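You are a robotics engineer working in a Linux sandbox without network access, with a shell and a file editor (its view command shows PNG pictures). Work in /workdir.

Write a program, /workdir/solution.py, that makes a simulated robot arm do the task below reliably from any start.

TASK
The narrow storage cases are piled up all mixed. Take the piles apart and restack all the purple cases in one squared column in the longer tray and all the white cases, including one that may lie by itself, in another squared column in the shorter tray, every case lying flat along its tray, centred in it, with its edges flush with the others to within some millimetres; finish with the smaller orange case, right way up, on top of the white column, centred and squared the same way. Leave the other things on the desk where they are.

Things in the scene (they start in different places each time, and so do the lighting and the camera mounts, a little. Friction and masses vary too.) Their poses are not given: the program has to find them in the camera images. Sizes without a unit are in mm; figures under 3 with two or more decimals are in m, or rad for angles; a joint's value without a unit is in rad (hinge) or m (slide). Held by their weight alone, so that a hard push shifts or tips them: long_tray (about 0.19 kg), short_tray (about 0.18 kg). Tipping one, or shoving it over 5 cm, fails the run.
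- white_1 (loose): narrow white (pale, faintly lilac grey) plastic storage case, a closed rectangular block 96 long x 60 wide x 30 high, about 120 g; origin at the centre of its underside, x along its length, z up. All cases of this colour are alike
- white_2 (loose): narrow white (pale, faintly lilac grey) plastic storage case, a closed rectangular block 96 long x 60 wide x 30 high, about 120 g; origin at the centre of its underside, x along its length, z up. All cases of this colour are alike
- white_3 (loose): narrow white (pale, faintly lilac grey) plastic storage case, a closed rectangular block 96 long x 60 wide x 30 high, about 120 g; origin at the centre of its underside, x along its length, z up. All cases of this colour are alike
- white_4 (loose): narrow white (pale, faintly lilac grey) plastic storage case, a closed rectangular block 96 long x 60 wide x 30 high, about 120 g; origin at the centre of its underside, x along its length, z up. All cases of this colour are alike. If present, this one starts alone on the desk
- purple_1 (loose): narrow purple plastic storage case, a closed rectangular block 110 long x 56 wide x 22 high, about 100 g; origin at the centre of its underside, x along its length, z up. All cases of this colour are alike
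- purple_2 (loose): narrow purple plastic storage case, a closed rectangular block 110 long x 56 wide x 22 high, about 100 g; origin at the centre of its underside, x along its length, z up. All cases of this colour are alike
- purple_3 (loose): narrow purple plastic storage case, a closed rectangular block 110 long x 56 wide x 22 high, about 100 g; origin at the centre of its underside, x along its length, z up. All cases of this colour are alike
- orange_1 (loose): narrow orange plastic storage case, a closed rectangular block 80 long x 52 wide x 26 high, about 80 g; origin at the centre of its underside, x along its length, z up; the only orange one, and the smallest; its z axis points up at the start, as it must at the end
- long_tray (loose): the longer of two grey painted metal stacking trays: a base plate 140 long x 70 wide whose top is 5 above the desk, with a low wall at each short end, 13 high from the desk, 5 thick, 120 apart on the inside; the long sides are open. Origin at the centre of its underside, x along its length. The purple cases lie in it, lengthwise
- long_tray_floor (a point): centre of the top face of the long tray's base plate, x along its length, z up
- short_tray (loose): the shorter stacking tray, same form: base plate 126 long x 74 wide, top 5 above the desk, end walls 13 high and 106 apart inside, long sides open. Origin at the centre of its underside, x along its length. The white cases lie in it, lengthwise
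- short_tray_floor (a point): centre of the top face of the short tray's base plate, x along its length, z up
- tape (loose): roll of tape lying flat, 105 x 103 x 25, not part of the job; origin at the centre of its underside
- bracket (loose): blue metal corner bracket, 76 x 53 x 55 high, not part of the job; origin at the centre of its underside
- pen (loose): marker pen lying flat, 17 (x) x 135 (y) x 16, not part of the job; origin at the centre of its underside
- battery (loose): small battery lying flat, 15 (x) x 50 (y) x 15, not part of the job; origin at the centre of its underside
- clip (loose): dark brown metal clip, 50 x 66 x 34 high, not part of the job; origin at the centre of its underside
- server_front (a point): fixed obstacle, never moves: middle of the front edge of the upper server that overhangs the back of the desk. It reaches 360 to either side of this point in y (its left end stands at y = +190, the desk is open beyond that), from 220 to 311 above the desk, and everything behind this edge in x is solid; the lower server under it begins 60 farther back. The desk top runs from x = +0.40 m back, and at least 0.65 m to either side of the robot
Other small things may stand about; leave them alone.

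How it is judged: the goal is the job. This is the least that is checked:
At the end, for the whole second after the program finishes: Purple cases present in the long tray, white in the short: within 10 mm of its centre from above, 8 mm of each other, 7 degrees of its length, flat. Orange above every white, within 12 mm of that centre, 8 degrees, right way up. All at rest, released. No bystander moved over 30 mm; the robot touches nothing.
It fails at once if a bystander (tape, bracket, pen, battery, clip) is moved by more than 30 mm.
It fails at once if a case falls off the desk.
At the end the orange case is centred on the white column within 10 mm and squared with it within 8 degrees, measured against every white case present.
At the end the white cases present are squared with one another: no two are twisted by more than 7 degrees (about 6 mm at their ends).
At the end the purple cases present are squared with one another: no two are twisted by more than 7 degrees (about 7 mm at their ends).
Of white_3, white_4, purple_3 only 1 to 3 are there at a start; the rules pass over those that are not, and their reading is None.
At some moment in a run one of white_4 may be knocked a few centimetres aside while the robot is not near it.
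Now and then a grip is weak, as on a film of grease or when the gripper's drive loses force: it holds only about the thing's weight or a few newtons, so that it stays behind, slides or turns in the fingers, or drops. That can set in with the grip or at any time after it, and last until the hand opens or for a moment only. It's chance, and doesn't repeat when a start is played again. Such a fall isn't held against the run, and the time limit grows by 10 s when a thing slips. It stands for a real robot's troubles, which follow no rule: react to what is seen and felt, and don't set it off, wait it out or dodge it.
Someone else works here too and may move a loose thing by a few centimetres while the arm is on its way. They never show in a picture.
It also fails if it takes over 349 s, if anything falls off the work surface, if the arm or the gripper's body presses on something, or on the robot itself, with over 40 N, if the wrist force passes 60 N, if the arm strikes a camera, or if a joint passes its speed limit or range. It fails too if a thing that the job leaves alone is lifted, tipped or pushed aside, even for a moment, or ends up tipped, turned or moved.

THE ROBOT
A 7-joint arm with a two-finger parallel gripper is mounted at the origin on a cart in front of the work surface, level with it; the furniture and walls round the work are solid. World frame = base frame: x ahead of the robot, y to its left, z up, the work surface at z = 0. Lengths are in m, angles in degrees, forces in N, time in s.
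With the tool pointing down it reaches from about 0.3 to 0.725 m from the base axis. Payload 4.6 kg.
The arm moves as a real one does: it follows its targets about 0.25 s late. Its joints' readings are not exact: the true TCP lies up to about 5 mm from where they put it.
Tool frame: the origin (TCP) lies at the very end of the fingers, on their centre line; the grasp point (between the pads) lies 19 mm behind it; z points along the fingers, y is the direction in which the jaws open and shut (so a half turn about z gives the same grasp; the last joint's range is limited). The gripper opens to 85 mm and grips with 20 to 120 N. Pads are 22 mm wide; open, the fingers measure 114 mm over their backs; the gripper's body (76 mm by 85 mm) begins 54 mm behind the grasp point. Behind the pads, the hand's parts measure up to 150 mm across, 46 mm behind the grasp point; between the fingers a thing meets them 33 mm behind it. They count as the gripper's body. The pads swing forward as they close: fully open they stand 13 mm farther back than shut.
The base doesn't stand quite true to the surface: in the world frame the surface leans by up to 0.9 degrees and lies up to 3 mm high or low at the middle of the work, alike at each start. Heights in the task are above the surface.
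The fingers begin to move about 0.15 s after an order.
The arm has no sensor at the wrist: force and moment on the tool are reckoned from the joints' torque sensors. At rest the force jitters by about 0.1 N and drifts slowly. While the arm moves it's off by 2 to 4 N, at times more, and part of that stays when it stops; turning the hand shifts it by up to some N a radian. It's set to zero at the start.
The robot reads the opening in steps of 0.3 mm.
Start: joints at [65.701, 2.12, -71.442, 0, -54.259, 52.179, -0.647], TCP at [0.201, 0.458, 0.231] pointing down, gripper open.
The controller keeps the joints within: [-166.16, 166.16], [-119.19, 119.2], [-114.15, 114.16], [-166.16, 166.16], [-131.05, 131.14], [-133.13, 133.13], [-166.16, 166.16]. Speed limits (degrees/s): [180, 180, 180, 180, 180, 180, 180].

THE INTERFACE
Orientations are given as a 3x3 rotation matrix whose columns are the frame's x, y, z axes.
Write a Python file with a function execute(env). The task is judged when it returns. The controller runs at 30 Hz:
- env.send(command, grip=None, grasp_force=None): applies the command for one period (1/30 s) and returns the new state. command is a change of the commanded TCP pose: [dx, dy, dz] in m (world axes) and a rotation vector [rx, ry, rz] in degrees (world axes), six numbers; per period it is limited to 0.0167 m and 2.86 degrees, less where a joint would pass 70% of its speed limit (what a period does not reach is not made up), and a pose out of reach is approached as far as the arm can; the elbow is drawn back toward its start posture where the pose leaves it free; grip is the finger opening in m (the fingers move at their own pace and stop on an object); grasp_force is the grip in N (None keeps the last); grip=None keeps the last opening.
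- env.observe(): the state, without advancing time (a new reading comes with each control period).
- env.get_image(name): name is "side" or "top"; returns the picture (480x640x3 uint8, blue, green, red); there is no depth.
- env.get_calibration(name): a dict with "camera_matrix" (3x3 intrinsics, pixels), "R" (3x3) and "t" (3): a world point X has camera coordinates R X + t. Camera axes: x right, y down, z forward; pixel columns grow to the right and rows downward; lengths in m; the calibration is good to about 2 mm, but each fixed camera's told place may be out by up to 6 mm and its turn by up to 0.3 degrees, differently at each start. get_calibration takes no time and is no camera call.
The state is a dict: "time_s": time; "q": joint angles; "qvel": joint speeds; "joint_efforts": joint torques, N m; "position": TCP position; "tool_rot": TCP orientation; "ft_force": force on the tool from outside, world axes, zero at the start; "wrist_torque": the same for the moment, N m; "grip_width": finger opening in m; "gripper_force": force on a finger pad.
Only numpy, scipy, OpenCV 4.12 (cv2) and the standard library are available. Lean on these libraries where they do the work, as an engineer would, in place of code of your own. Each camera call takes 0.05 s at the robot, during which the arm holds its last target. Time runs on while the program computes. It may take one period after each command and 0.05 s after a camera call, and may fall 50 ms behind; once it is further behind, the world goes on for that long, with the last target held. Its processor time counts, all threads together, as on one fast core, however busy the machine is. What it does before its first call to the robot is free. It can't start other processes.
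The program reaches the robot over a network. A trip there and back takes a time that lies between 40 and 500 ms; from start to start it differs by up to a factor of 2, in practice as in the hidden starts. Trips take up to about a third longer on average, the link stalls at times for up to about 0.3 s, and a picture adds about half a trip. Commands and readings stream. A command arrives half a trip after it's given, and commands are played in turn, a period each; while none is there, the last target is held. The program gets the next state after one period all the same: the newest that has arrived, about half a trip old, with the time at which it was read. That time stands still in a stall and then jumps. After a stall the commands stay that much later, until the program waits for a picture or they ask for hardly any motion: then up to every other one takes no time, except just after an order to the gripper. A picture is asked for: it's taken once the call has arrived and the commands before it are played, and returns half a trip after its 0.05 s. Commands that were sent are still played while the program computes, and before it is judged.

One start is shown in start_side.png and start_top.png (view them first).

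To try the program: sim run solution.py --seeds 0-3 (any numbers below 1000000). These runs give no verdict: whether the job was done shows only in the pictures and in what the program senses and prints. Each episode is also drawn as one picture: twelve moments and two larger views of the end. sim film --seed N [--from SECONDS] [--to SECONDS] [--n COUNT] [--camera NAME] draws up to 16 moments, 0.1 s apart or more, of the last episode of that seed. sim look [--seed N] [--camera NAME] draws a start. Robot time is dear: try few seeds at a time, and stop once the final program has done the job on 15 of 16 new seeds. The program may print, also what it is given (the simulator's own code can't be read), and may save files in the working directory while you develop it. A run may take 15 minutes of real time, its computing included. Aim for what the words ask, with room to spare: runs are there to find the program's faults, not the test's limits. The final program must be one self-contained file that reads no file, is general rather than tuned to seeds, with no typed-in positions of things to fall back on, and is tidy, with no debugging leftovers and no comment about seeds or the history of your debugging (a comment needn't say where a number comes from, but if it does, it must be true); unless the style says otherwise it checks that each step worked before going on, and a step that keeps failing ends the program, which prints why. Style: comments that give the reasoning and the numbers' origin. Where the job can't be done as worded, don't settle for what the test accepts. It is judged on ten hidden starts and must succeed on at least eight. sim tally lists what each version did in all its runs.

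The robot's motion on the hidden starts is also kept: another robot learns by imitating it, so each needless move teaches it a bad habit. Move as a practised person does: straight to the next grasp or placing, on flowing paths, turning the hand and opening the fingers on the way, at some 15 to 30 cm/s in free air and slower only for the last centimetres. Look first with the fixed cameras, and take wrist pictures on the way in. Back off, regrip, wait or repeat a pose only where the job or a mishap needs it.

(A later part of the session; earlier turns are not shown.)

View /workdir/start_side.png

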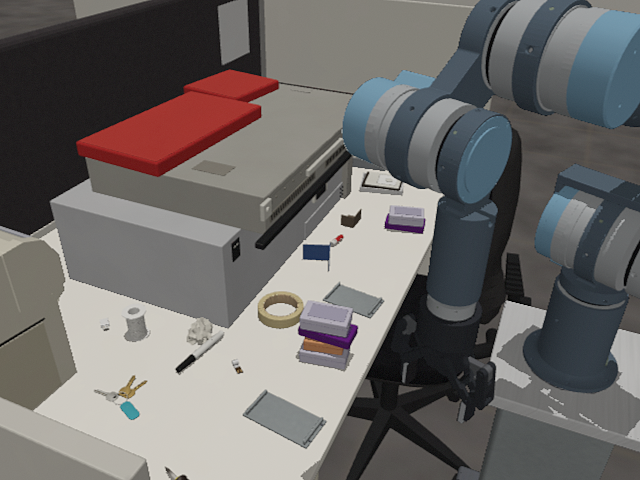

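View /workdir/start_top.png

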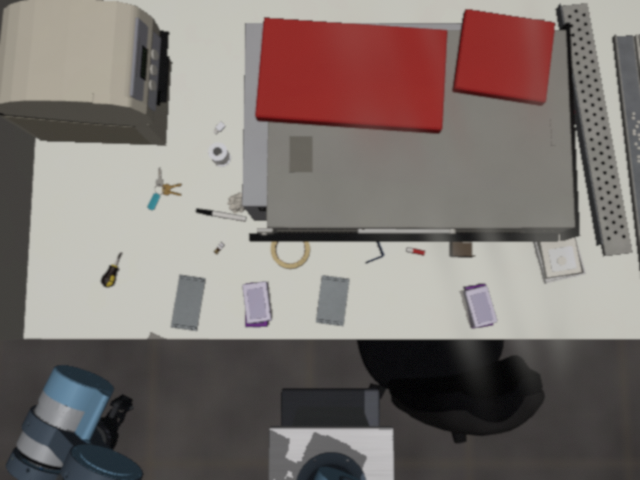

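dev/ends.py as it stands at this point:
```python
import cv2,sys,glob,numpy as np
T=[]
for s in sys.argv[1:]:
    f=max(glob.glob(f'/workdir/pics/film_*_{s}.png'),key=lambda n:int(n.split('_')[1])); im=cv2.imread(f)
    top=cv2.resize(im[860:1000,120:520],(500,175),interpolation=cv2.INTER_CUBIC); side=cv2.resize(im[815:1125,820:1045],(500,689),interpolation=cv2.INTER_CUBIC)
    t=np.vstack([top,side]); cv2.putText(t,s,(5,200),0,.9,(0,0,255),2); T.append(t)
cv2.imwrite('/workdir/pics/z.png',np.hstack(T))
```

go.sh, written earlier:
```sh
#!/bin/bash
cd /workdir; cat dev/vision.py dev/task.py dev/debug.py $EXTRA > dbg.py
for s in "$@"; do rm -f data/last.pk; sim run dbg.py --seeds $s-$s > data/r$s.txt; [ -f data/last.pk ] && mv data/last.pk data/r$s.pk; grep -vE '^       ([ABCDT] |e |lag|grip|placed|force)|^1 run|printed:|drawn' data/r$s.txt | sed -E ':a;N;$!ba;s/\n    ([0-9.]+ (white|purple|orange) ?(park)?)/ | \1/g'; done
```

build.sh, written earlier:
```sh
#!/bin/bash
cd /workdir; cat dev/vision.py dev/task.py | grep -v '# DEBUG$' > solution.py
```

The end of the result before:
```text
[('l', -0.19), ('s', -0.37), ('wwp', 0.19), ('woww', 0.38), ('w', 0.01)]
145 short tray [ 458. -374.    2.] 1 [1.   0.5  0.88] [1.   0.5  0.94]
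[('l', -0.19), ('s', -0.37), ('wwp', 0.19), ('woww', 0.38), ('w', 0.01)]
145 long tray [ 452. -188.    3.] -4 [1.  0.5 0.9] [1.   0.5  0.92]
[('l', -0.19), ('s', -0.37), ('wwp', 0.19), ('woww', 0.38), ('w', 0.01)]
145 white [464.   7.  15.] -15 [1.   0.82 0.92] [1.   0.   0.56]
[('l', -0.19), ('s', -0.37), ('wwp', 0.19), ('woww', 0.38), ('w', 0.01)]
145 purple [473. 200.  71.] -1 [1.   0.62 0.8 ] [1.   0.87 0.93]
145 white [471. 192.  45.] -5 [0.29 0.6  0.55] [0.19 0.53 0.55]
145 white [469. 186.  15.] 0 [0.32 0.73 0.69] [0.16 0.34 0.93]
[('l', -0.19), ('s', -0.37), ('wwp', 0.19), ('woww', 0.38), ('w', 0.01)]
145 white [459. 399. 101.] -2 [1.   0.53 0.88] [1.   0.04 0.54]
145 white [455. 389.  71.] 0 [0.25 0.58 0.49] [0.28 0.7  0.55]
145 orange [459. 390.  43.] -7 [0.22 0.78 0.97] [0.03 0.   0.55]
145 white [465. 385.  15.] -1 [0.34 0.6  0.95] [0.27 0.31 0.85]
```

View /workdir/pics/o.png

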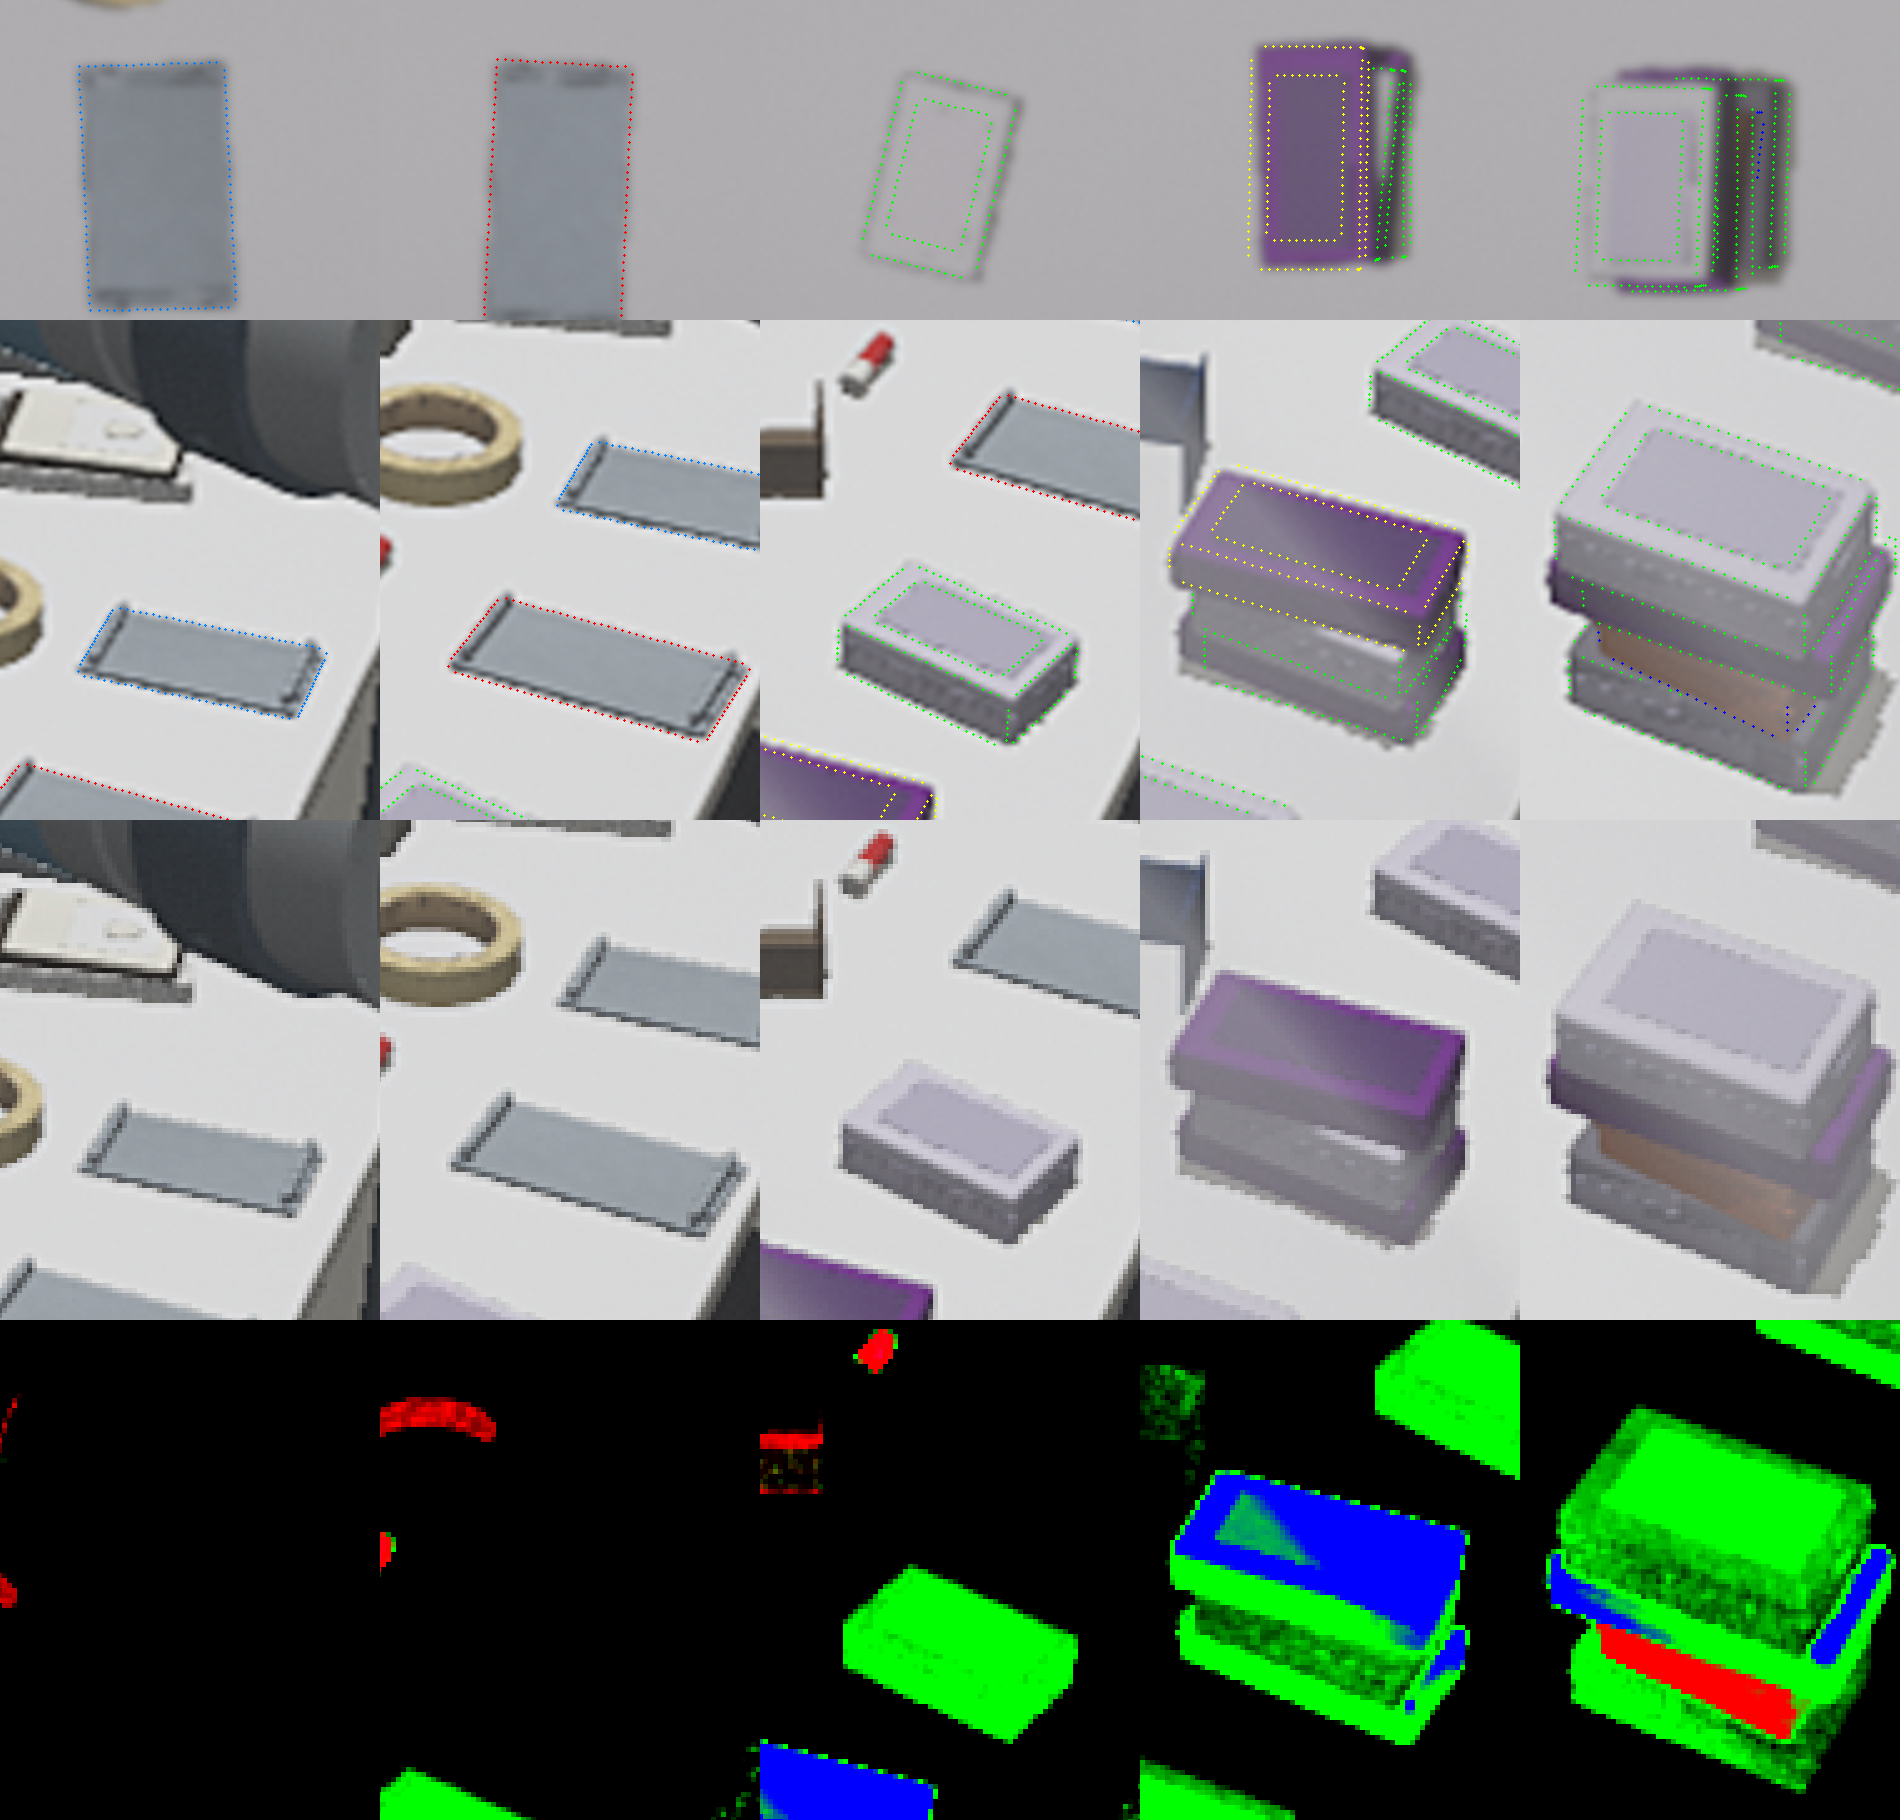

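```bash
cd /workdir; dev/build.sh; python -m pyflakes solution.py; awk 'length>108' solution.py; md5sum solution.py; sed -n '/^class View/,/def evidence/p' solution.py; sim run solution.py --seeds 301-301 | grep -v drawn; sim run solution.py --seeds 400-403 | grep -v drawn; python dev/ends.py 400 401 402 403
```

View /workdir/pics/z.png

```text
386795f78c3adfaed5b721f9932fae57  solution.py
class View:
    """One picture, turned into evidence for edges and for each kind's colour."""

    def __init__(self, camera, image, hand=()):
        self.camera, self.hand = camera, list(hand)
        image = np.float32(image[camera.window])
        self.shape = image.shape[:2]

        # Most of the strip is bare desk, which gives the light's colour and strength.
        grid = np.mgrid[DESK_X[0] + 0.01:DESK_X[1] - 0.08:0.02, -0.45:0.45:0.02, 0:1]
        desk = sample(image, camera.project(grid.reshape(3, 1, -1).transpose(1, 2, 0)))[0]
        desk = np.median(desk[desk[:, 1] >= np.median(desk[:, 1])], axis=0)
        blue, green, red = (plane / level for plane, level in zip(cv2.split(image), desk))

        # Edges. Colour counts for more than brightness, as shadows have next to none.
        xx = xy = yy = 0.0
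        for plane in (green, 2.5 * (blue - green), 2.5 * (red - green)):
            gx, gy = (cv2.Sobel(plane, -1, *order, scale=1 / 8) for order in ((1, 0), (0, 1)))
            xx, xy, yy = xx + gx * gx, xy + gx * gy, yy + gy * gy
        self.gradient = cv2.merge([xx, xy, yy])
        # Doubled-angle form, levelled off at a few times the pixel noise, so that a faint
        # white-on-white edge counts nearly as much as a purple one.
        level = xx + yy + FAINT_EDGE[camera.name] ** 2
        self.direction = [(xx - yy) / level, 2 * xy / level]

        # Colours, as log ratios to green, which shade leaves alone. In sample pictures the
        # two ratios added up to under 0.05 on desk and trays and to 0.07-0.2 on white cases.
        blue, green, red = (cv2.GaussianBlur(p, (3, 3), 0.6) + 0.05 for p in (blue, green, red))
        u, v = cv2.log(blue / green), cv2.log(red / green)
        purple = ramp(u + v, 0.15, 0.24) * ramp(np.minimum(u, v), 0.0, 0.05) * ramp(blue, 0.14, 0.2)
        # A smudge on the lens pales a colour but keeps its hue, which is enough to know orange by.
        orange = (ramp(v - u, 0.07, 0.13) * ramp(v, 0.04, 0.07) * ramp(v + 0.5 * u, 0.0, 0.04)
                  * ramp(red, 0.28, 0.38))
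        plain = (ramp(u + v, 0.24, 0.15) * ramp(abs(u - v), 0.33, 0.2) * ramp(green, 0.2, 0.28)
                 * (1 - orange))
        lilac = 0.8 * u + 1.2 * v    # leans to red, because the trays lean to blue
        white = plain * ramp(lilac, 0.025, 0.06)
        # Until a tray's tint is known, its colour says nothing either way (0.5), as the arm's
        # shadow is just as grey. That was 0.07-0.11 less blue than the trays.
        self.tint = u - v
        if camera.tray_tint is None:
            grey = np.full_like(green, 0.5)
        else:
            grey = (plain * ramp(lilac, 0.09, 0.05) * ramp(green, 0.97, 0.87)
                    * ramp(self.tint - camera.tray_tint, -0.06, -0.03))
        self.colour = {"purple": purple, "orange": orange, "white": white,
                       "long tray": grey, "short tray": grey}
        # In strong light a white lid looks just like the desk: that says little against it.
        self.glare = ramp(green, 0.97, 1.02)
        self.stacked = {}

    def evidence(self, kind):
seed 301: ran (80.91 s, 5.63 s of it while the program computed)
  peaks (forces smoothed over 0.04 s; joint_speed as a share of its limit): {'wrist_N': 19.63, 'joint_speed': 0.3}; upsets: ['short_tray was moved 23 mm at 2.8 s']
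  printed:
    Done: both columns stand squared in their trays.
1 run
seed 400: ran (73.84 s, 4.58 s of it while the program computed)
  peaks (forces smoothed over 0.04 s; joint_speed as a share of its limit): {'wrist_N': 22.24, 'joint_speed': 0.28}; upsets: ['white_4 knocked at 28.1 s']
  printed:
    39.9 s: the grip feels weak; gripping again
    Done: both columns stand squared in their trays.
seed 401: ran (67.78 s, 4.12 s of it while the program computed)
  peaks (forces smoothed over 0.04 s; joint_speed as a share of its limit): {'wrist_N': 18.16, 'joint_speed': 0.29}; upsets: ['short_tray was moved 19 mm at 3.9 s']
  printed:
    Done: both columns stand squared in their trays.
seed 402: ran (82.24 s, 5.74 s of it while the program computed)
  peaks (forces smoothed over 0.04 s; joint_speed as a share of its limit): {'wrist_N': 17.21, 'joint_speed': 0.26}; upsets: ['short_tray was moved 20 mm at 7.1 s']
  printed:
    Done: both columns stand squared in their trays.
seed 403: ran (82.3 s, 5.71 s of it while the program computed)
  peaks (forces smoothed over 0.04 s; joint_speed as a share of its limit): {'wrist_N': 18.66, 'joint_speed': 0.37}; upsets: ['short_tray was moved 28 mm at 8.2 s', 'white_4 knocked at 21.1 s']
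  printed:
    Done: both columns stand squared in their trays.
4 run
```

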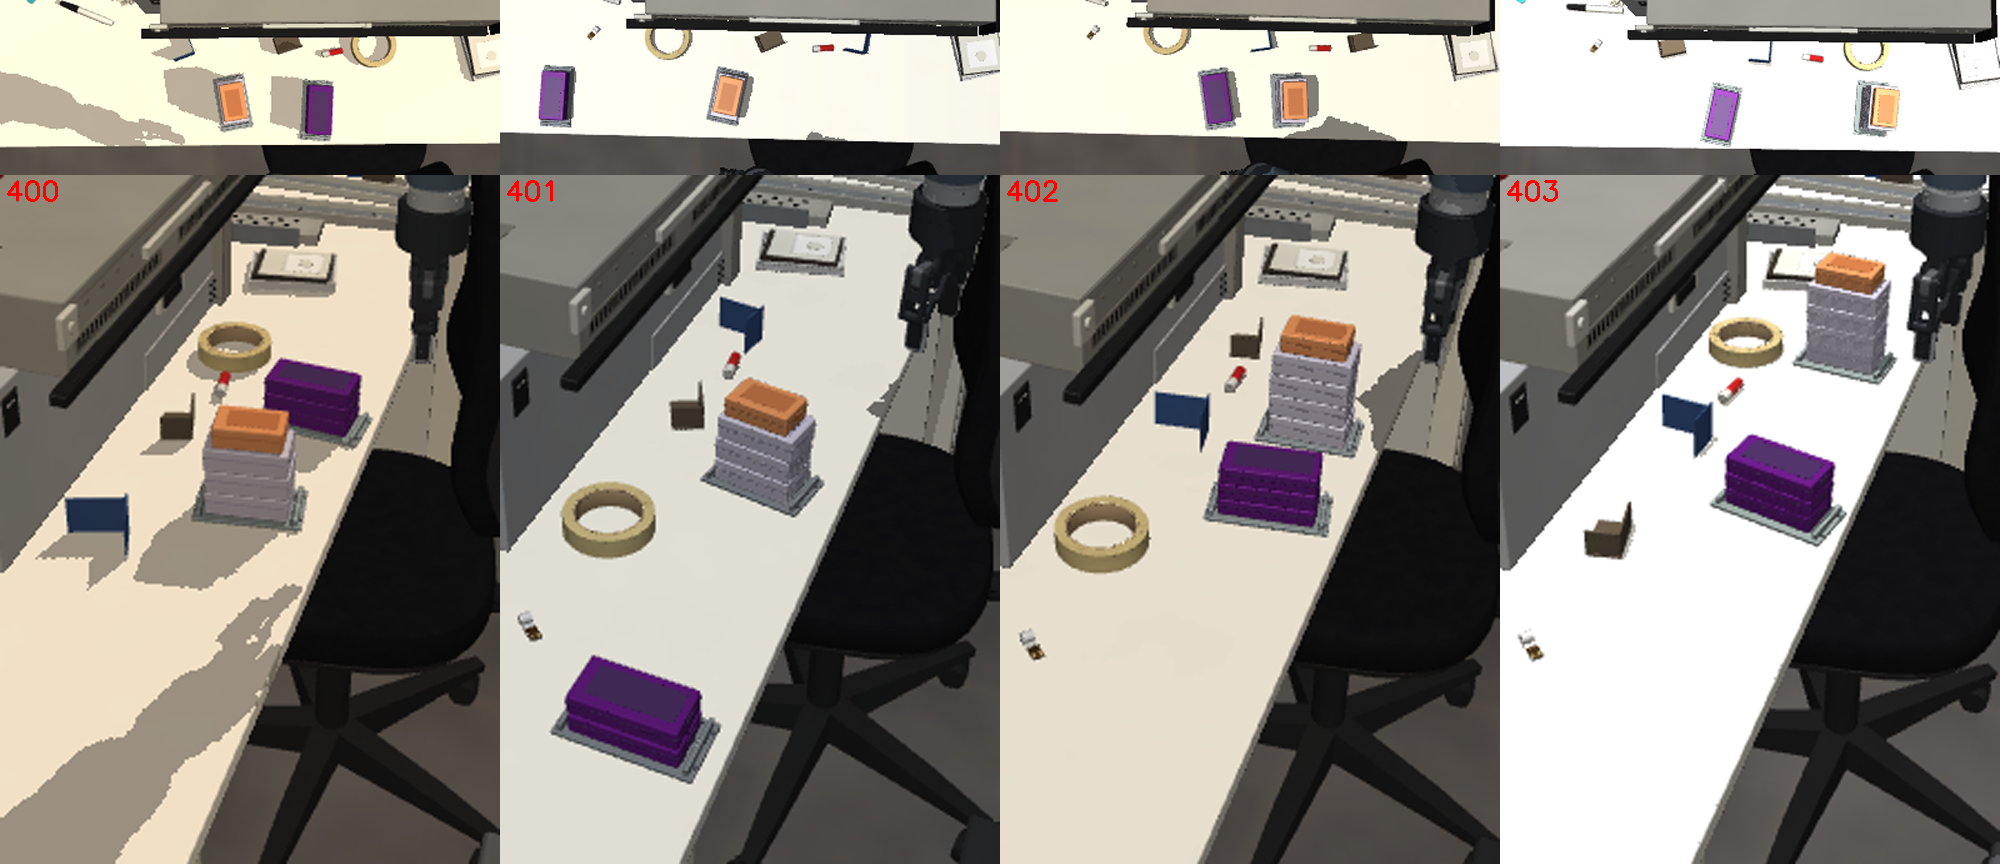

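```bash
cd /workdir; sim run solution.py --seeds 404-407 | grep -v drawn; python dev/ends.py 404 405 406 407
```

View /workdir/pics/z.png

```text
seed 404: ran (75.32 s, 6.18 s of it while the program computed)
  peaks (forces smoothed over 0.04 s; joint_speed as a share of its limit): {'wrist_N': 18.45, 'joint_speed': 0.27}; upsets: ['short_tray was moved 27 mm at 3.1 s', 'white_4 knocked at 40.5 s']
  printed:
    Done: both columns stand squared in their trays.
seed 405: ran (72.65 s, 4.9 s of it while the program computed)
  peaks (forces smoothed over 0.04 s; joint_speed as a share of its limit): {'wrist_N': 17.94, 'joint_speed': 0.39}; upsets: ['white_4 knocked at 41.4 s']
  printed:
    Done: both columns stand squared in their trays.
seed 406: ran (73.34 s, 4.83 s of it while the program computed)
  peaks (forces smoothed over 0.04 s; joint_speed as a share of its limit): {'wrist_N': 16.29, 'joint_speed': 0.28}
  printed:
    12.8 s: the grip feels weak; gripping again
    Done: both columns stand squared in their trays.
seed 407: ran (69.94 s, 4.29 s of it while the program computed)
  peaks (forces smoothed over 0.04 s; joint_speed as a share of its limit): {'wrist_N': 15.31, 'joint_speed': 0.25}
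  printed:
    Done: both columns stand squared in their trays.
4 run
```

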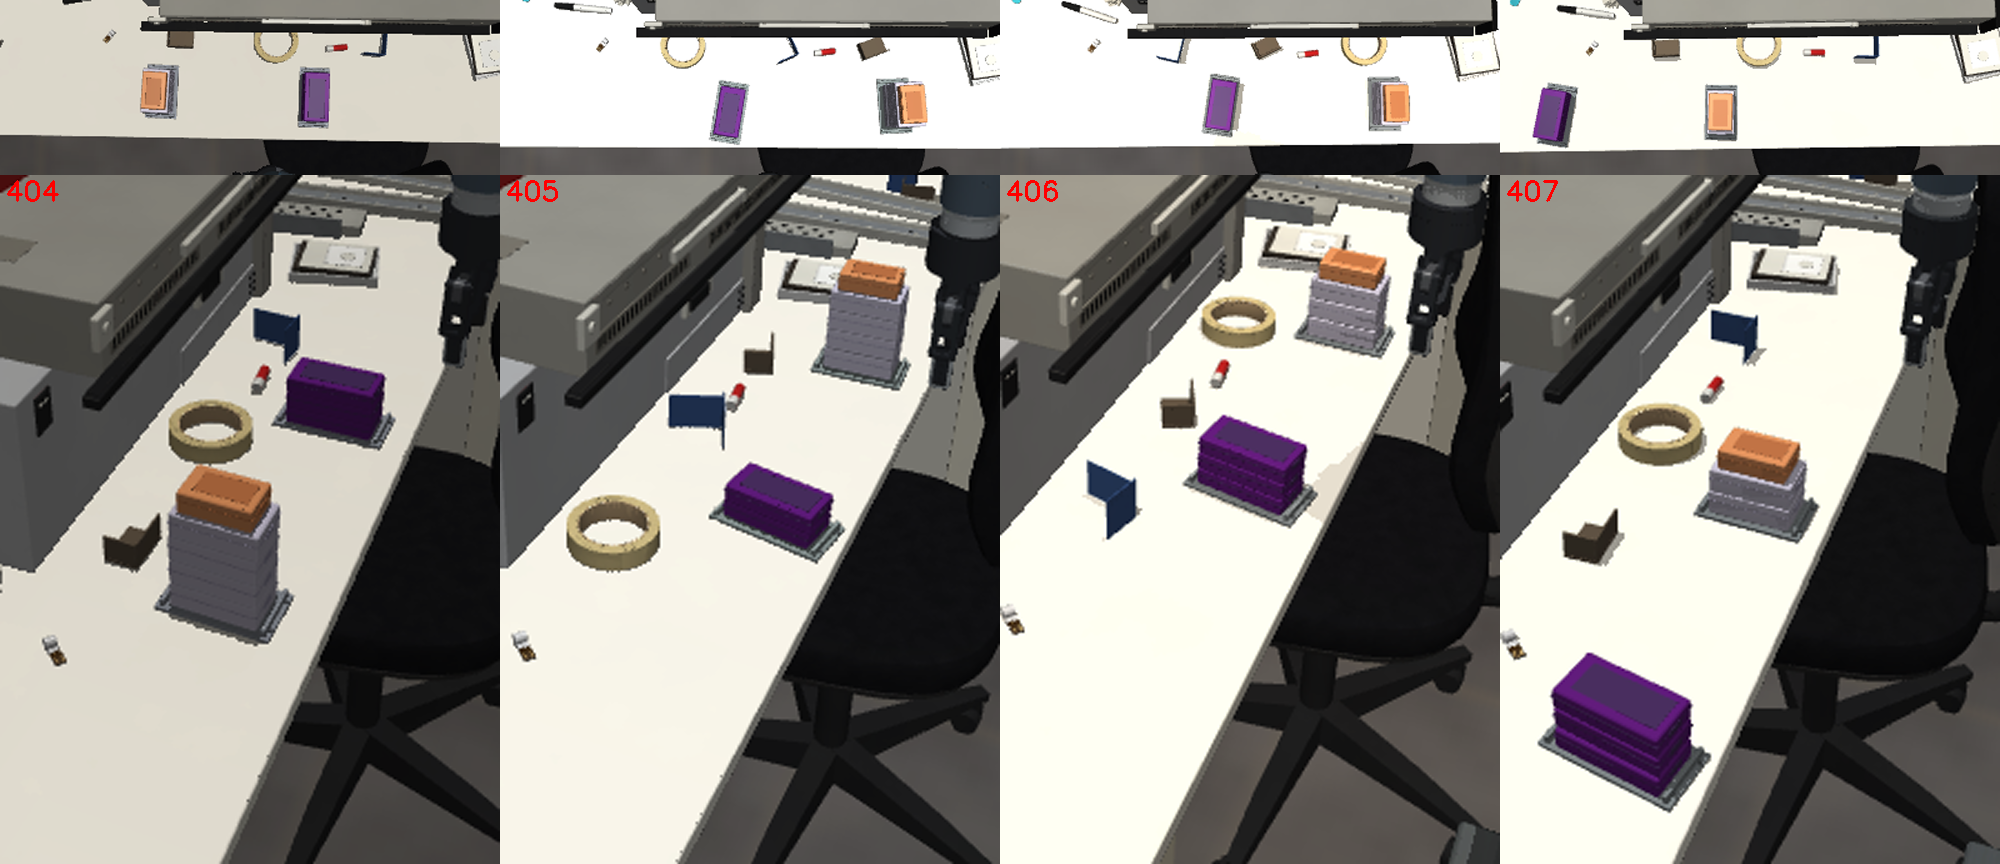

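```bash
cd /workdir; sim run solution.py --seeds 408-411 | grep -v drawn; python dev/ends.py 408 409 410 411
```

View /workdir/pics/z.png

```text
seed 408: ran (75.78 s, 4.52 s of it while the program computed)
  peaks (forces smoothed over 0.04 s; joint_speed as a share of its limit): {'wrist_N': 20.93, 'joint_speed': 0.24}; upsets: ['short_tray was moved 26 mm at 3.0 s', 'white_4 knocked at 39.6 s']
  printed:
    Done: both columns stand squared in their trays.
seed 409: ran (87.16 s, 6.13 s of it while the program computed)
  peaks (forces smoothed over 0.04 s; joint_speed as a share of its limit): {'wrist_N': 18.28, 'joint_speed': 0.25}
  printed:
    6.5 s: the grip feels weak; gripping again
    57.5 s: the grip feels weak; gripping again
    Done: both columns stand squared in their trays.
seed 410: ran (74.3 s, 6.12 s of it while the program computed)
  peaks (forces smoothed over 0.04 s; joint_speed as a share of its limit): {'wrist_N': 25.02, 'joint_speed': 0.24}; upsets: ['white_4 knocked at 37.1 s']
  printed:
    Done: both columns stand squared in their trays.
seed 411: ran (61.51 s, 4.21 s of it while the program computed)
  peaks (forces smoothed over 0.04 s; joint_speed as a share of its limit): {'wrist_N': 20.7, 'joint_speed': 0.28}; upsets: ['short_tray was moved 29 mm at 4.9 s']
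  printed:
    28.5 s: the grip feels weak; gripping again
    Done: both columns stand squared in their trays.
4 run
```

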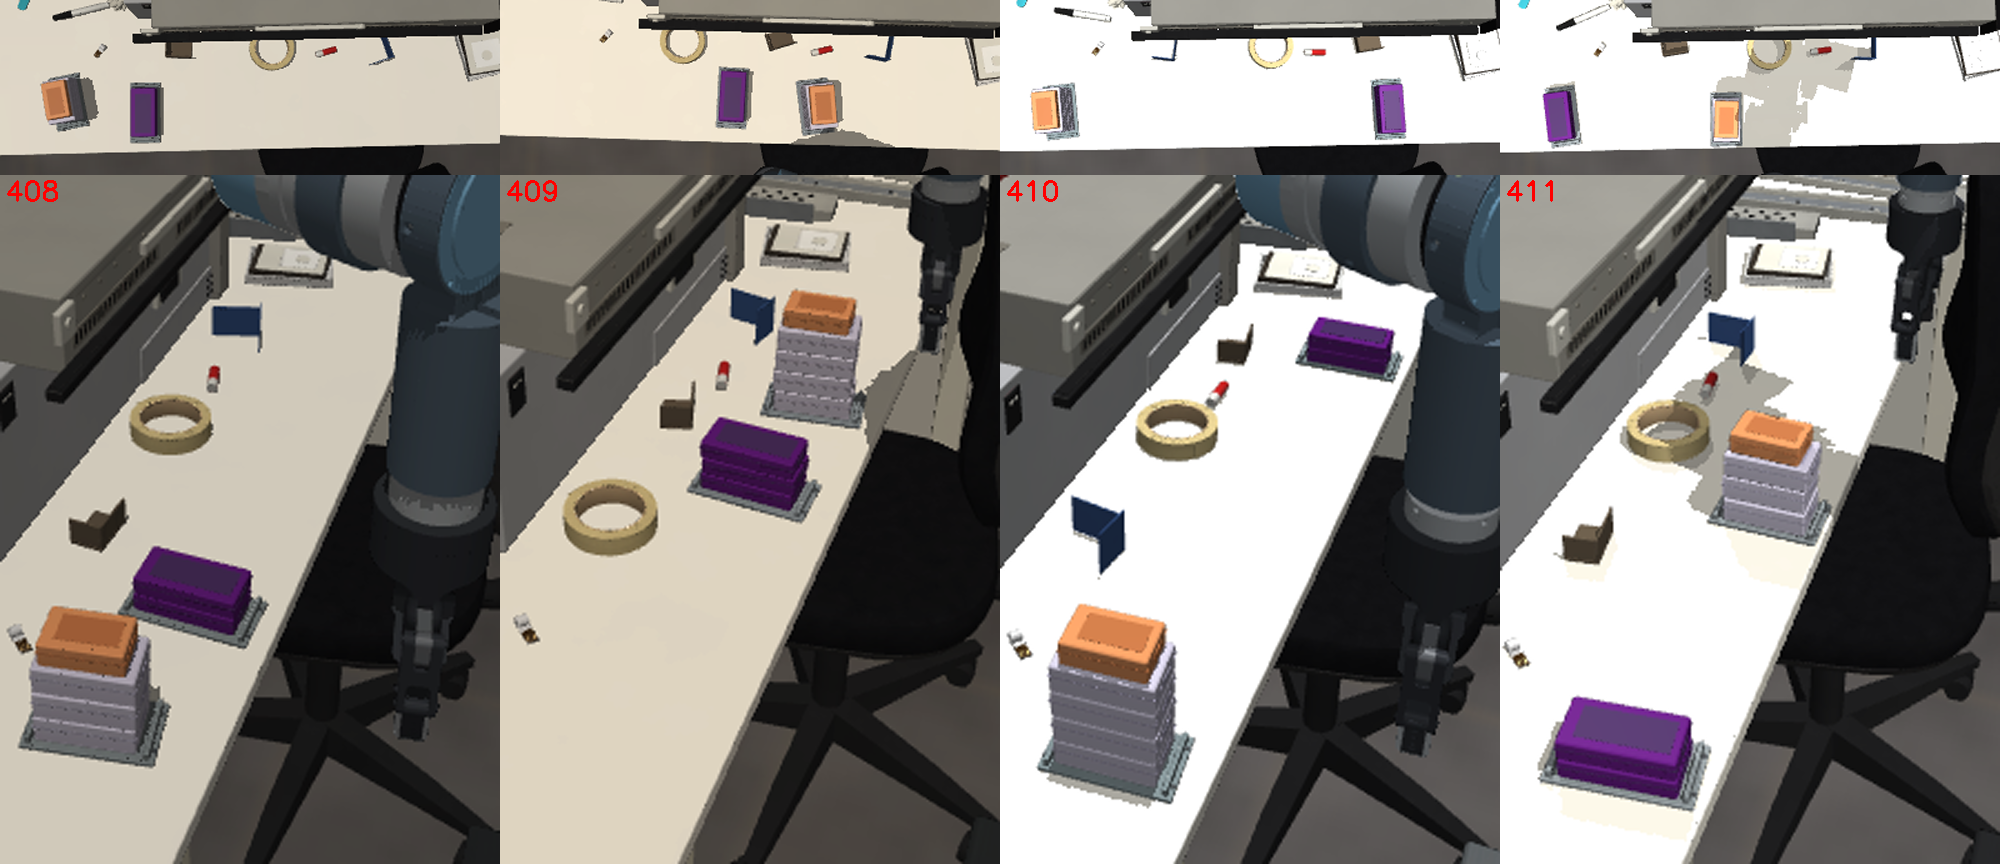

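```bash
cd /workdir; sim run solution.py --seeds 412-415 | grep -v drawn; python dev/ends.py 412 413 414 415; sim tally | tail -12
```

View /workdir/pics/z.png

```text
seed 412: ran (74.23 s, 5.72 s of it while the program computed)
  peaks (forces smoothed over 0.04 s; joint_speed as a share of its limit): {'wrist_N': 20.02, 'joint_speed': 0.37}; upsets: ['white_4 knocked at 10.3 s']
  printed:
    45.9 s: the grip feels weak; gripping again
    47.2 s: the grip feels weak; gripping again
    Done: both columns stand squared in their trays.
seed 413: ran (78.83 s, 6.21 s of it while the program computed)
  peaks (forces smoothed over 0.04 s; joint_speed as a share of its limit): {'wrist_N': 17.59, 'joint_speed': 0.37}; upsets: ['short_tray was moved 29 mm at 14.5 s']
  printed:
    44.4 s: the case slipped out of the fingers; looking again
    Done: both columns stand squared in their trays.
seed 414: stopped at 5.61 s: the force at the wrist passed 60 N (5.61 s, 1.44 s of it while the program computed)
  peaks (forces smoothed over 0.04 s; joint_speed as a share of its limit): {'wrist_N': 60.45, 'joint_speed': 0.18}
seed 415: ran (83.08 s, 6.18 s of it while the program computed)
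  peaks (forces smoothed over 0.04 s; joint_speed as a share of its limit): {'wrist_N': 18.4, 'joint_speed': 0.33}; upsets: ['white_4 knocked at 40.3 s']
  printed:
    72.5 s: the grip feels weak; gripping again
    Done: both columns stand squared in their trays.
4 run
version 18, dbg.py: 4 runs, on seeds 10-13; peak wrist force 21 N, highest fall 73 mm, largest shift of a thing to be left alone 0 mm
version 19, dbg.py: 2 runs, on seeds 14-15; peak wrist force 18 N, highest fall 0 mm, largest shift of a thing to be left alone 0 mm
version 20, dbg.py: 2 runs, on seeds 10,16; peak wrist force 21 N, highest fall 49 mm, largest shift of a thing to be left alone 0 mm
version 21, dbg.py: 2 runs, on seeds 10,15; peak wrist force 24 N, highest fall 149 mm, largest shift of a thing to be left alone 0 mm
version 22, solution.py: 4 runs, on seeds 100-103; peak wrist force 20 N, highest fall 0 mm, largest shift of a thing to be left alone 0 mm
version 23, dbg.py: 1 runs, on seeds 102; peak wrist force 20 N, highest fall 0 mm, largest shift of a thing to be left alone 0 mm
version 24, solution.py: 8 runs, on seeds 200-207; peak wrist force 54 N, highest fall 1 mm, largest shift of a thing to be left alone 0 mm
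version 25, dbg.py: 1 runs, on seeds 207; peak wrist force 18 N, highest fall 0 mm, largest shift of a thing to be left alone 0 mm
version 26, solution.py: 4 runs, on seeds 300-303; peak wrist force 60 N, highest fall 0 mm, largest shift of a thing to be left alone 0 mm
version 27, dbg.py: 1 runs, on seeds 301; peak wrist force 61 N, highest fall 0 mm, largest shift of a thing to be left alone 0 mm
version 28, grab.py: 220 runs, on seeds 1000-1219; peak wrist force 0 N, highest fall 0 mm, largest shift of a thing to be left alone 0 mm
version 29, solution.py as it stands: 17 runs, on seeds 301,400-415; peak wrist force 60 N, highest fall 0 mm, largest shift of a thing to be left alone 2 mm
```

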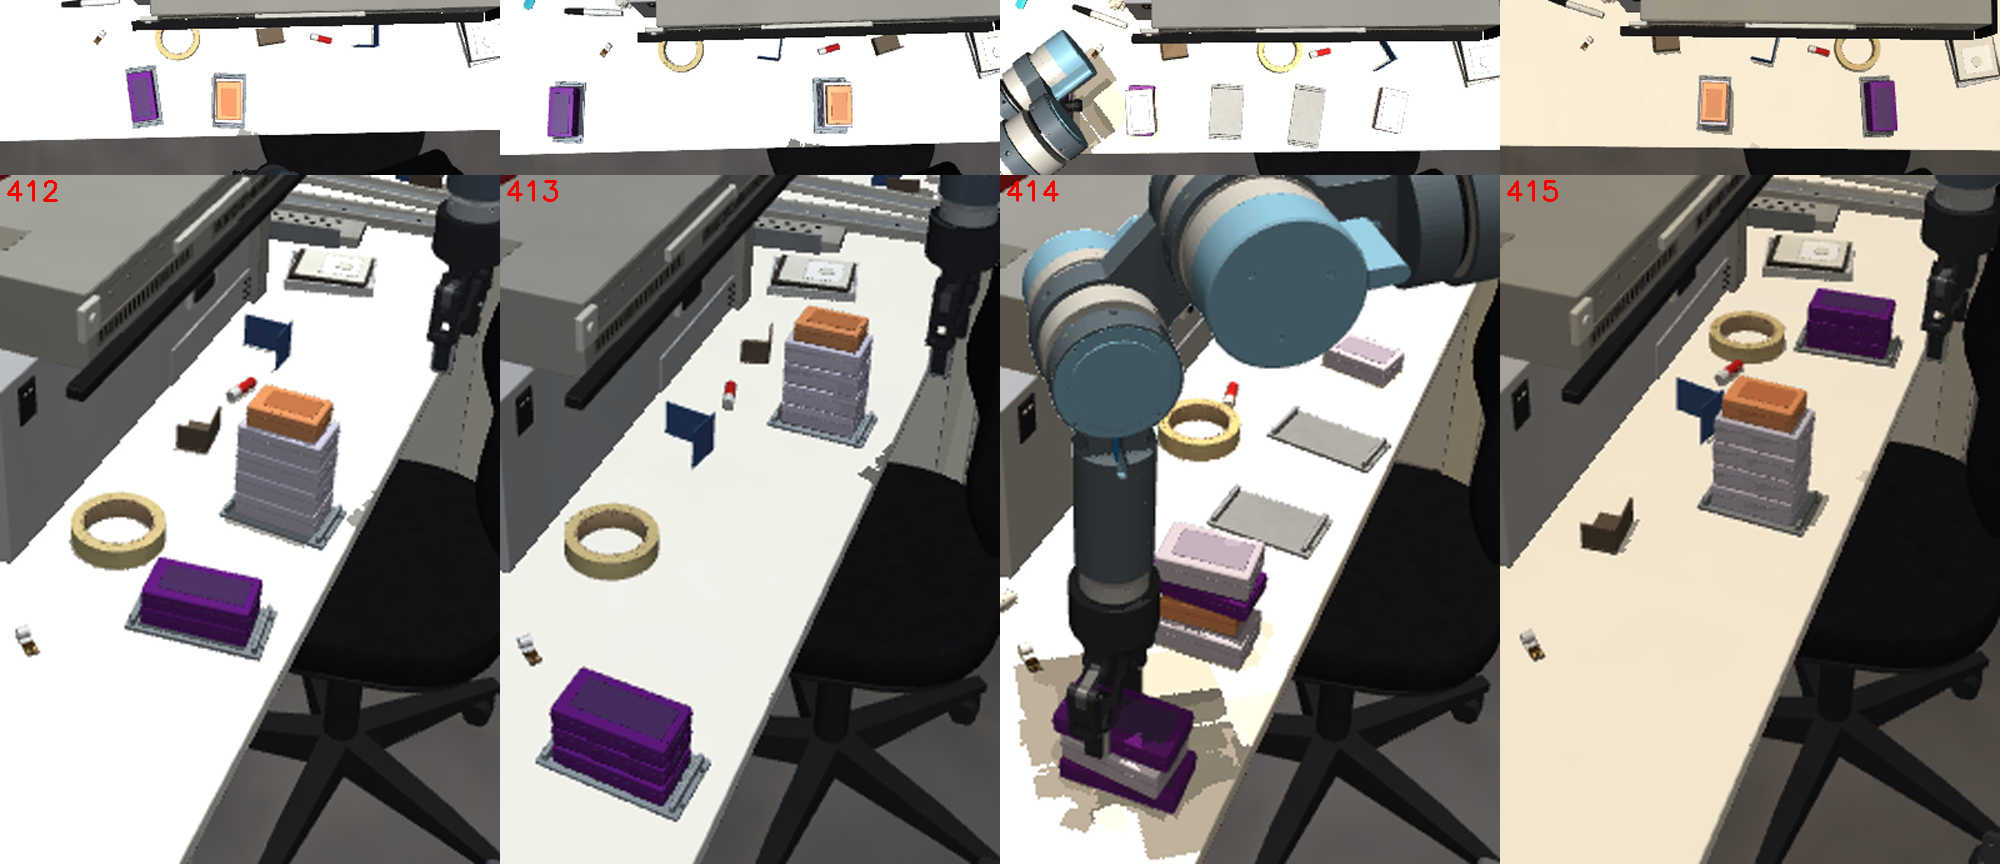

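```bash
cd /workdir; sim film --seed 414 --from 4.4 --to 5.6 --n 4; cd dev; EXTRA=dev/s2.py ./go.sh 414 >/dev/null; cat ../data/r414.txt; cd ..; ls -t pics/part* | head -1; sim tally --help 2>&1 | head
```

```text
picture: /workdir/pics/part_6_414.png
seed 414: stopped at 5.58 s: the force at the wrist passed 60 N (5.58 s, 1.44 s of it while the program computed)
  peaks (forces smoothed over 0.04 s; joint_speed as a share of its limit): {'wrist_N': 60.5, 'joint_speed': 0.18}
  printed:
    [['l', -0.19], ['s', 'w', 'p', 0.38], ['w', 'o', 'p', 'w', 0.2], ['w', -0.39]]
    0.6 purple 
       A [479.  371.6  46. ] 3.0 [0.7  0.93 0.92]
       grasp [-0.  0. -8.] 0.085
seed 414 drawn, picture: /workdir/pics/film_307_414.png
1 run
pics/part_6_414.png
usage: sim tally [-h] [program]

positional arguments:
  program

options:
  -h, --help  show this help message and exit
```

```bash
cd /workdir; sim tally | tail -2; for s in 301 400 401 402 403 404 405 406 407 408 409 410 411 412 413 415; do f=$(sim film --seed $s --from 0 --to 349 --n 4 --camera top | awk '{print $2}'); cp $f data/top_$s.png; done; python - <<'E'
import cv2,numpy as np,glob
T=[]
for f in sorted(glob.glob('data/top_*.png')):
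    im=cv2.imread(f); a=im[:450,:600].astype(int); b=im[450:,600:].astype(int)
    d=np.uint8(np.clip(128+2*(b-a),0,255))[130:310,60:560].copy(); cv2.putText(d,f[9:12],(5,20),0,.6,(0,0,255),2); T.append(d)
cv2.imwrite('pics/z.png',np.vstack([np.hstack(T[i:i+4]) for i in range(0,16,4)]))
E
```

View /workdir/pics/z.png

```text
version 29, solution.py as it stands: 17 runs, on seeds 301,400-415; peak wrist force 60 N, highest fall 0 mm, largest shift of a thing to be left alone 2 mm
version 30, dbg.py: 1 runs, on seeds 414; peak wrist force 60 N, highest fall 0 mm, largest shift of a thing to be left alone 0 mm
```

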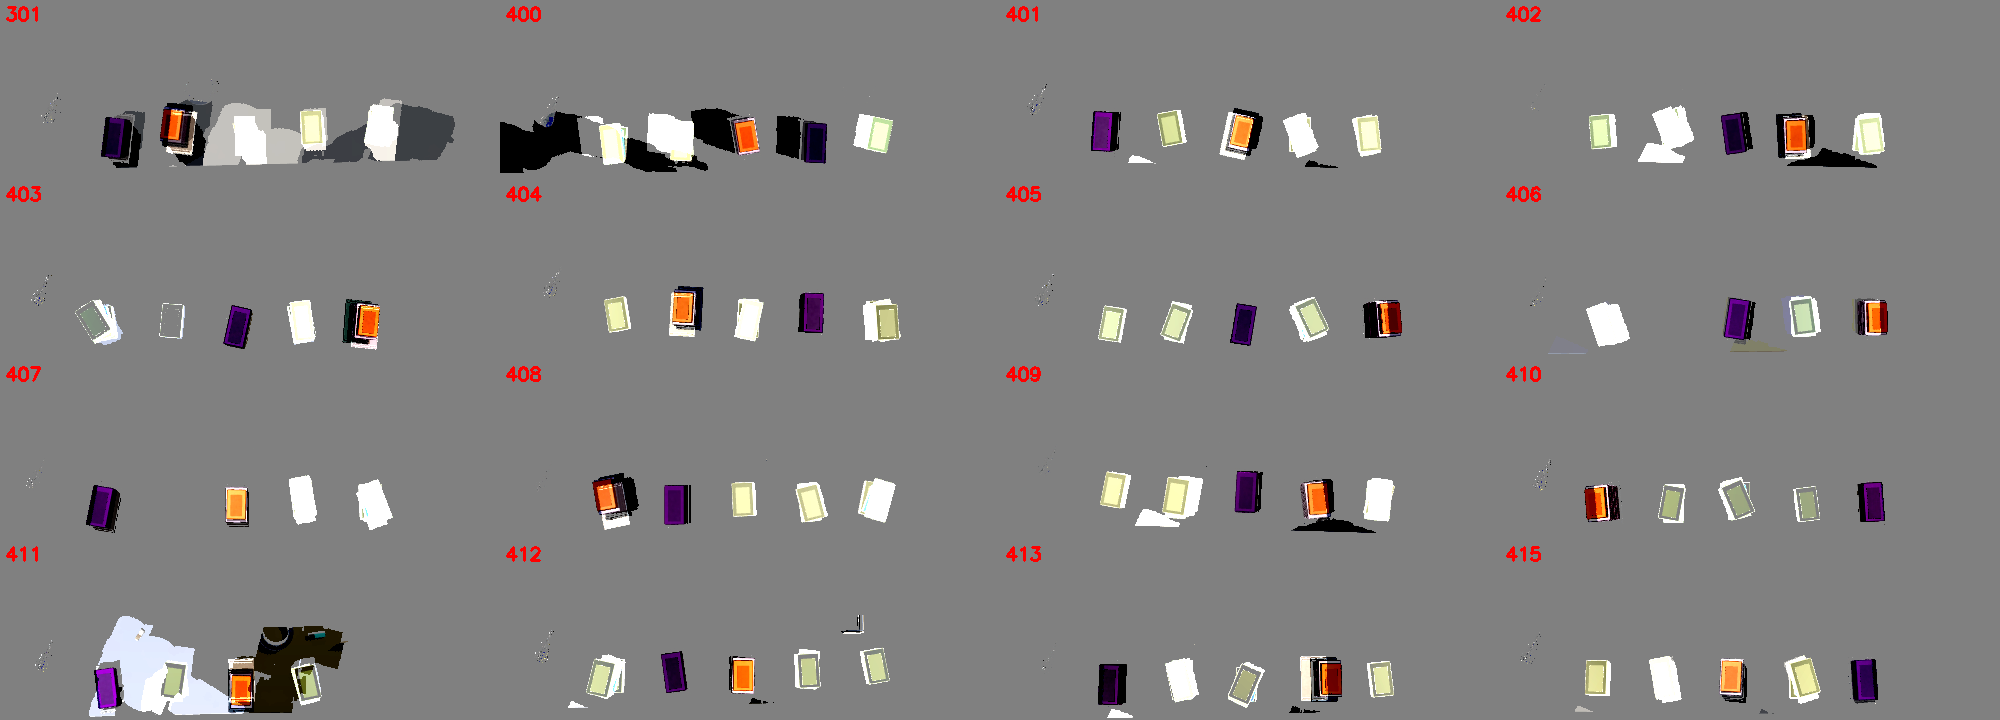

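```bash
cd /workdir; a=$(sim film --seed 412 --from 9 --to 15 --n 4 --camera top | awk '{print $2}'); b=$(sim film --seed 412 --from 15 --to 74 --n 4 --camera top| awk '{print $2}'); python - $a $b <<'E'
import cv2,sys,numpy as np
fr=[cv2.imread(f)[r:r+450,c:c+600] for f in sys.argv[1:] for r in (0,450) for c in (0,600)]
cr=[f[180:290,380:480] for f in fr]
up=lambda x:cv2.resize(x,None,fx=2.4,fy=2.4,interpolation=0)
cv2.imwrite('pics/z.png',np.vstack([np.hstack([up(c) for c in cr]),np.hstack([up(np.uint8(np.clip(128+2*(c.astype(int)-cr[0]),0,255))) for c in cr])]))
E
```

View /workdir/pics/z.png

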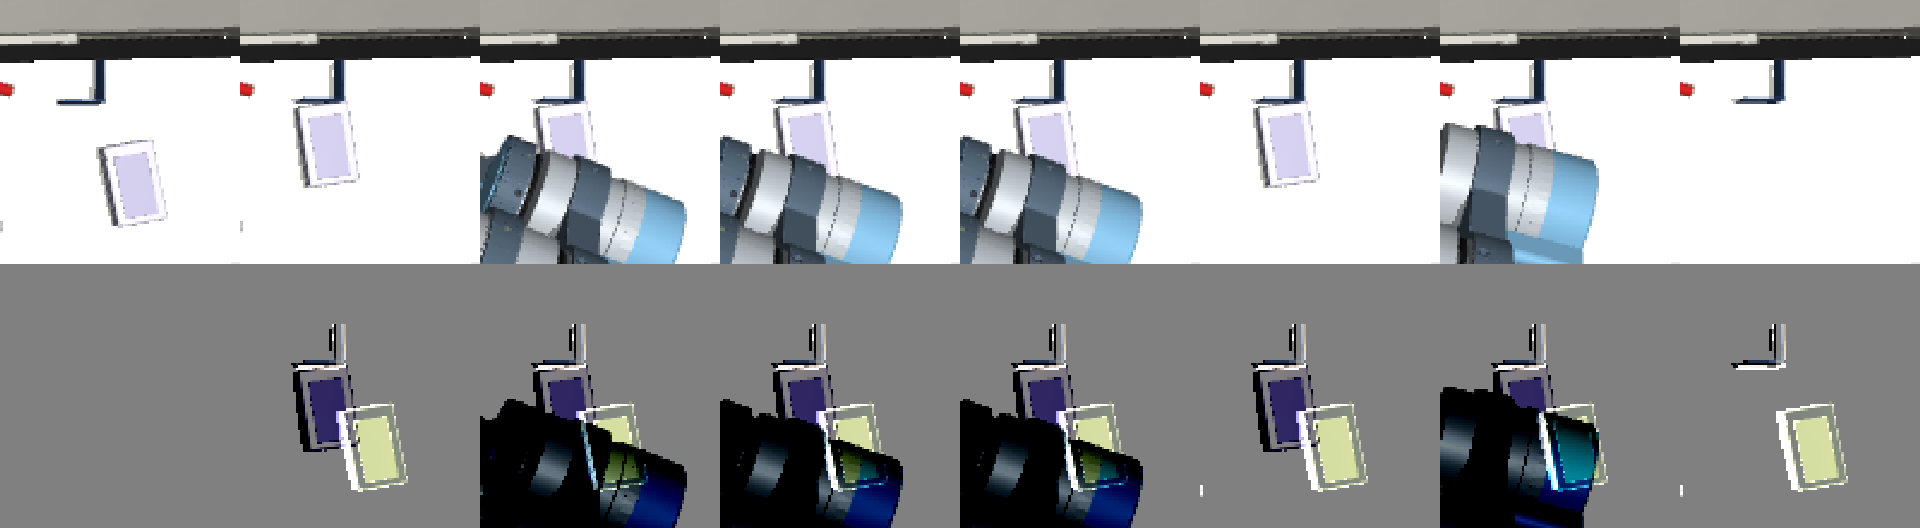

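```bash
cd /workdir; md5sum solution.py; sim tally solution.py | tail -3; grep -n -E '^(import|from) ' solution.py; grep -n -i -E 'seed|debug|open\(|pickle' solution.py; grep -c . solution.py; grep -n 'print(' solution.py
```

```text
386795f78c3adfaed5b721f9932fae57  solution.py
version 28, grab.py: 220 runs, on seeds 1000-1219; peak wrist force 0 N, highest fall 0 mm, largest shift of a thing to be left alone 0 mm
version 29, solution.py as it stands: 17 runs, on seeds 301,400-415; peak wrist force 60 N, highest fall 0 mm, largest shift of a thing to be left alone 2 mm
version 30, dbg.py: 1 runs, on seeds 414; peak wrist force 60 N, highest fall 0 mm, largest shift of a thing to be left alone 0 mm
17:import contextlib
18:import itertools
19:from dataclasses import dataclass
20:from functools import lru_cache
22:import cv2
23:import numpy as np
24:from scipy.linalg import block_diag
25:from scipy.ndimage import gaussian_filter1d, maximum_filter
26:from scipy.spatial import ConvexHull
27:from scipy.spatial.transform import Rotation
1229
990:            print(f"{trouble}; looking again")
1147:            print(f"{arm.state['time_s']:.1f} s: the grip feels weak; gripping again")
1309:        print(f"{arm.state['time_s']:.1f} s: the jaws cannot get at the {case.kind} case; shifting it")
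1403:                print(f"{self.arm.state['time_s']:.1f} s: {mishap}; looking again")
1416:        print("Done: both columns stand squared in their trays.")
1418:        print(f"Stopped: {trouble}.")
```

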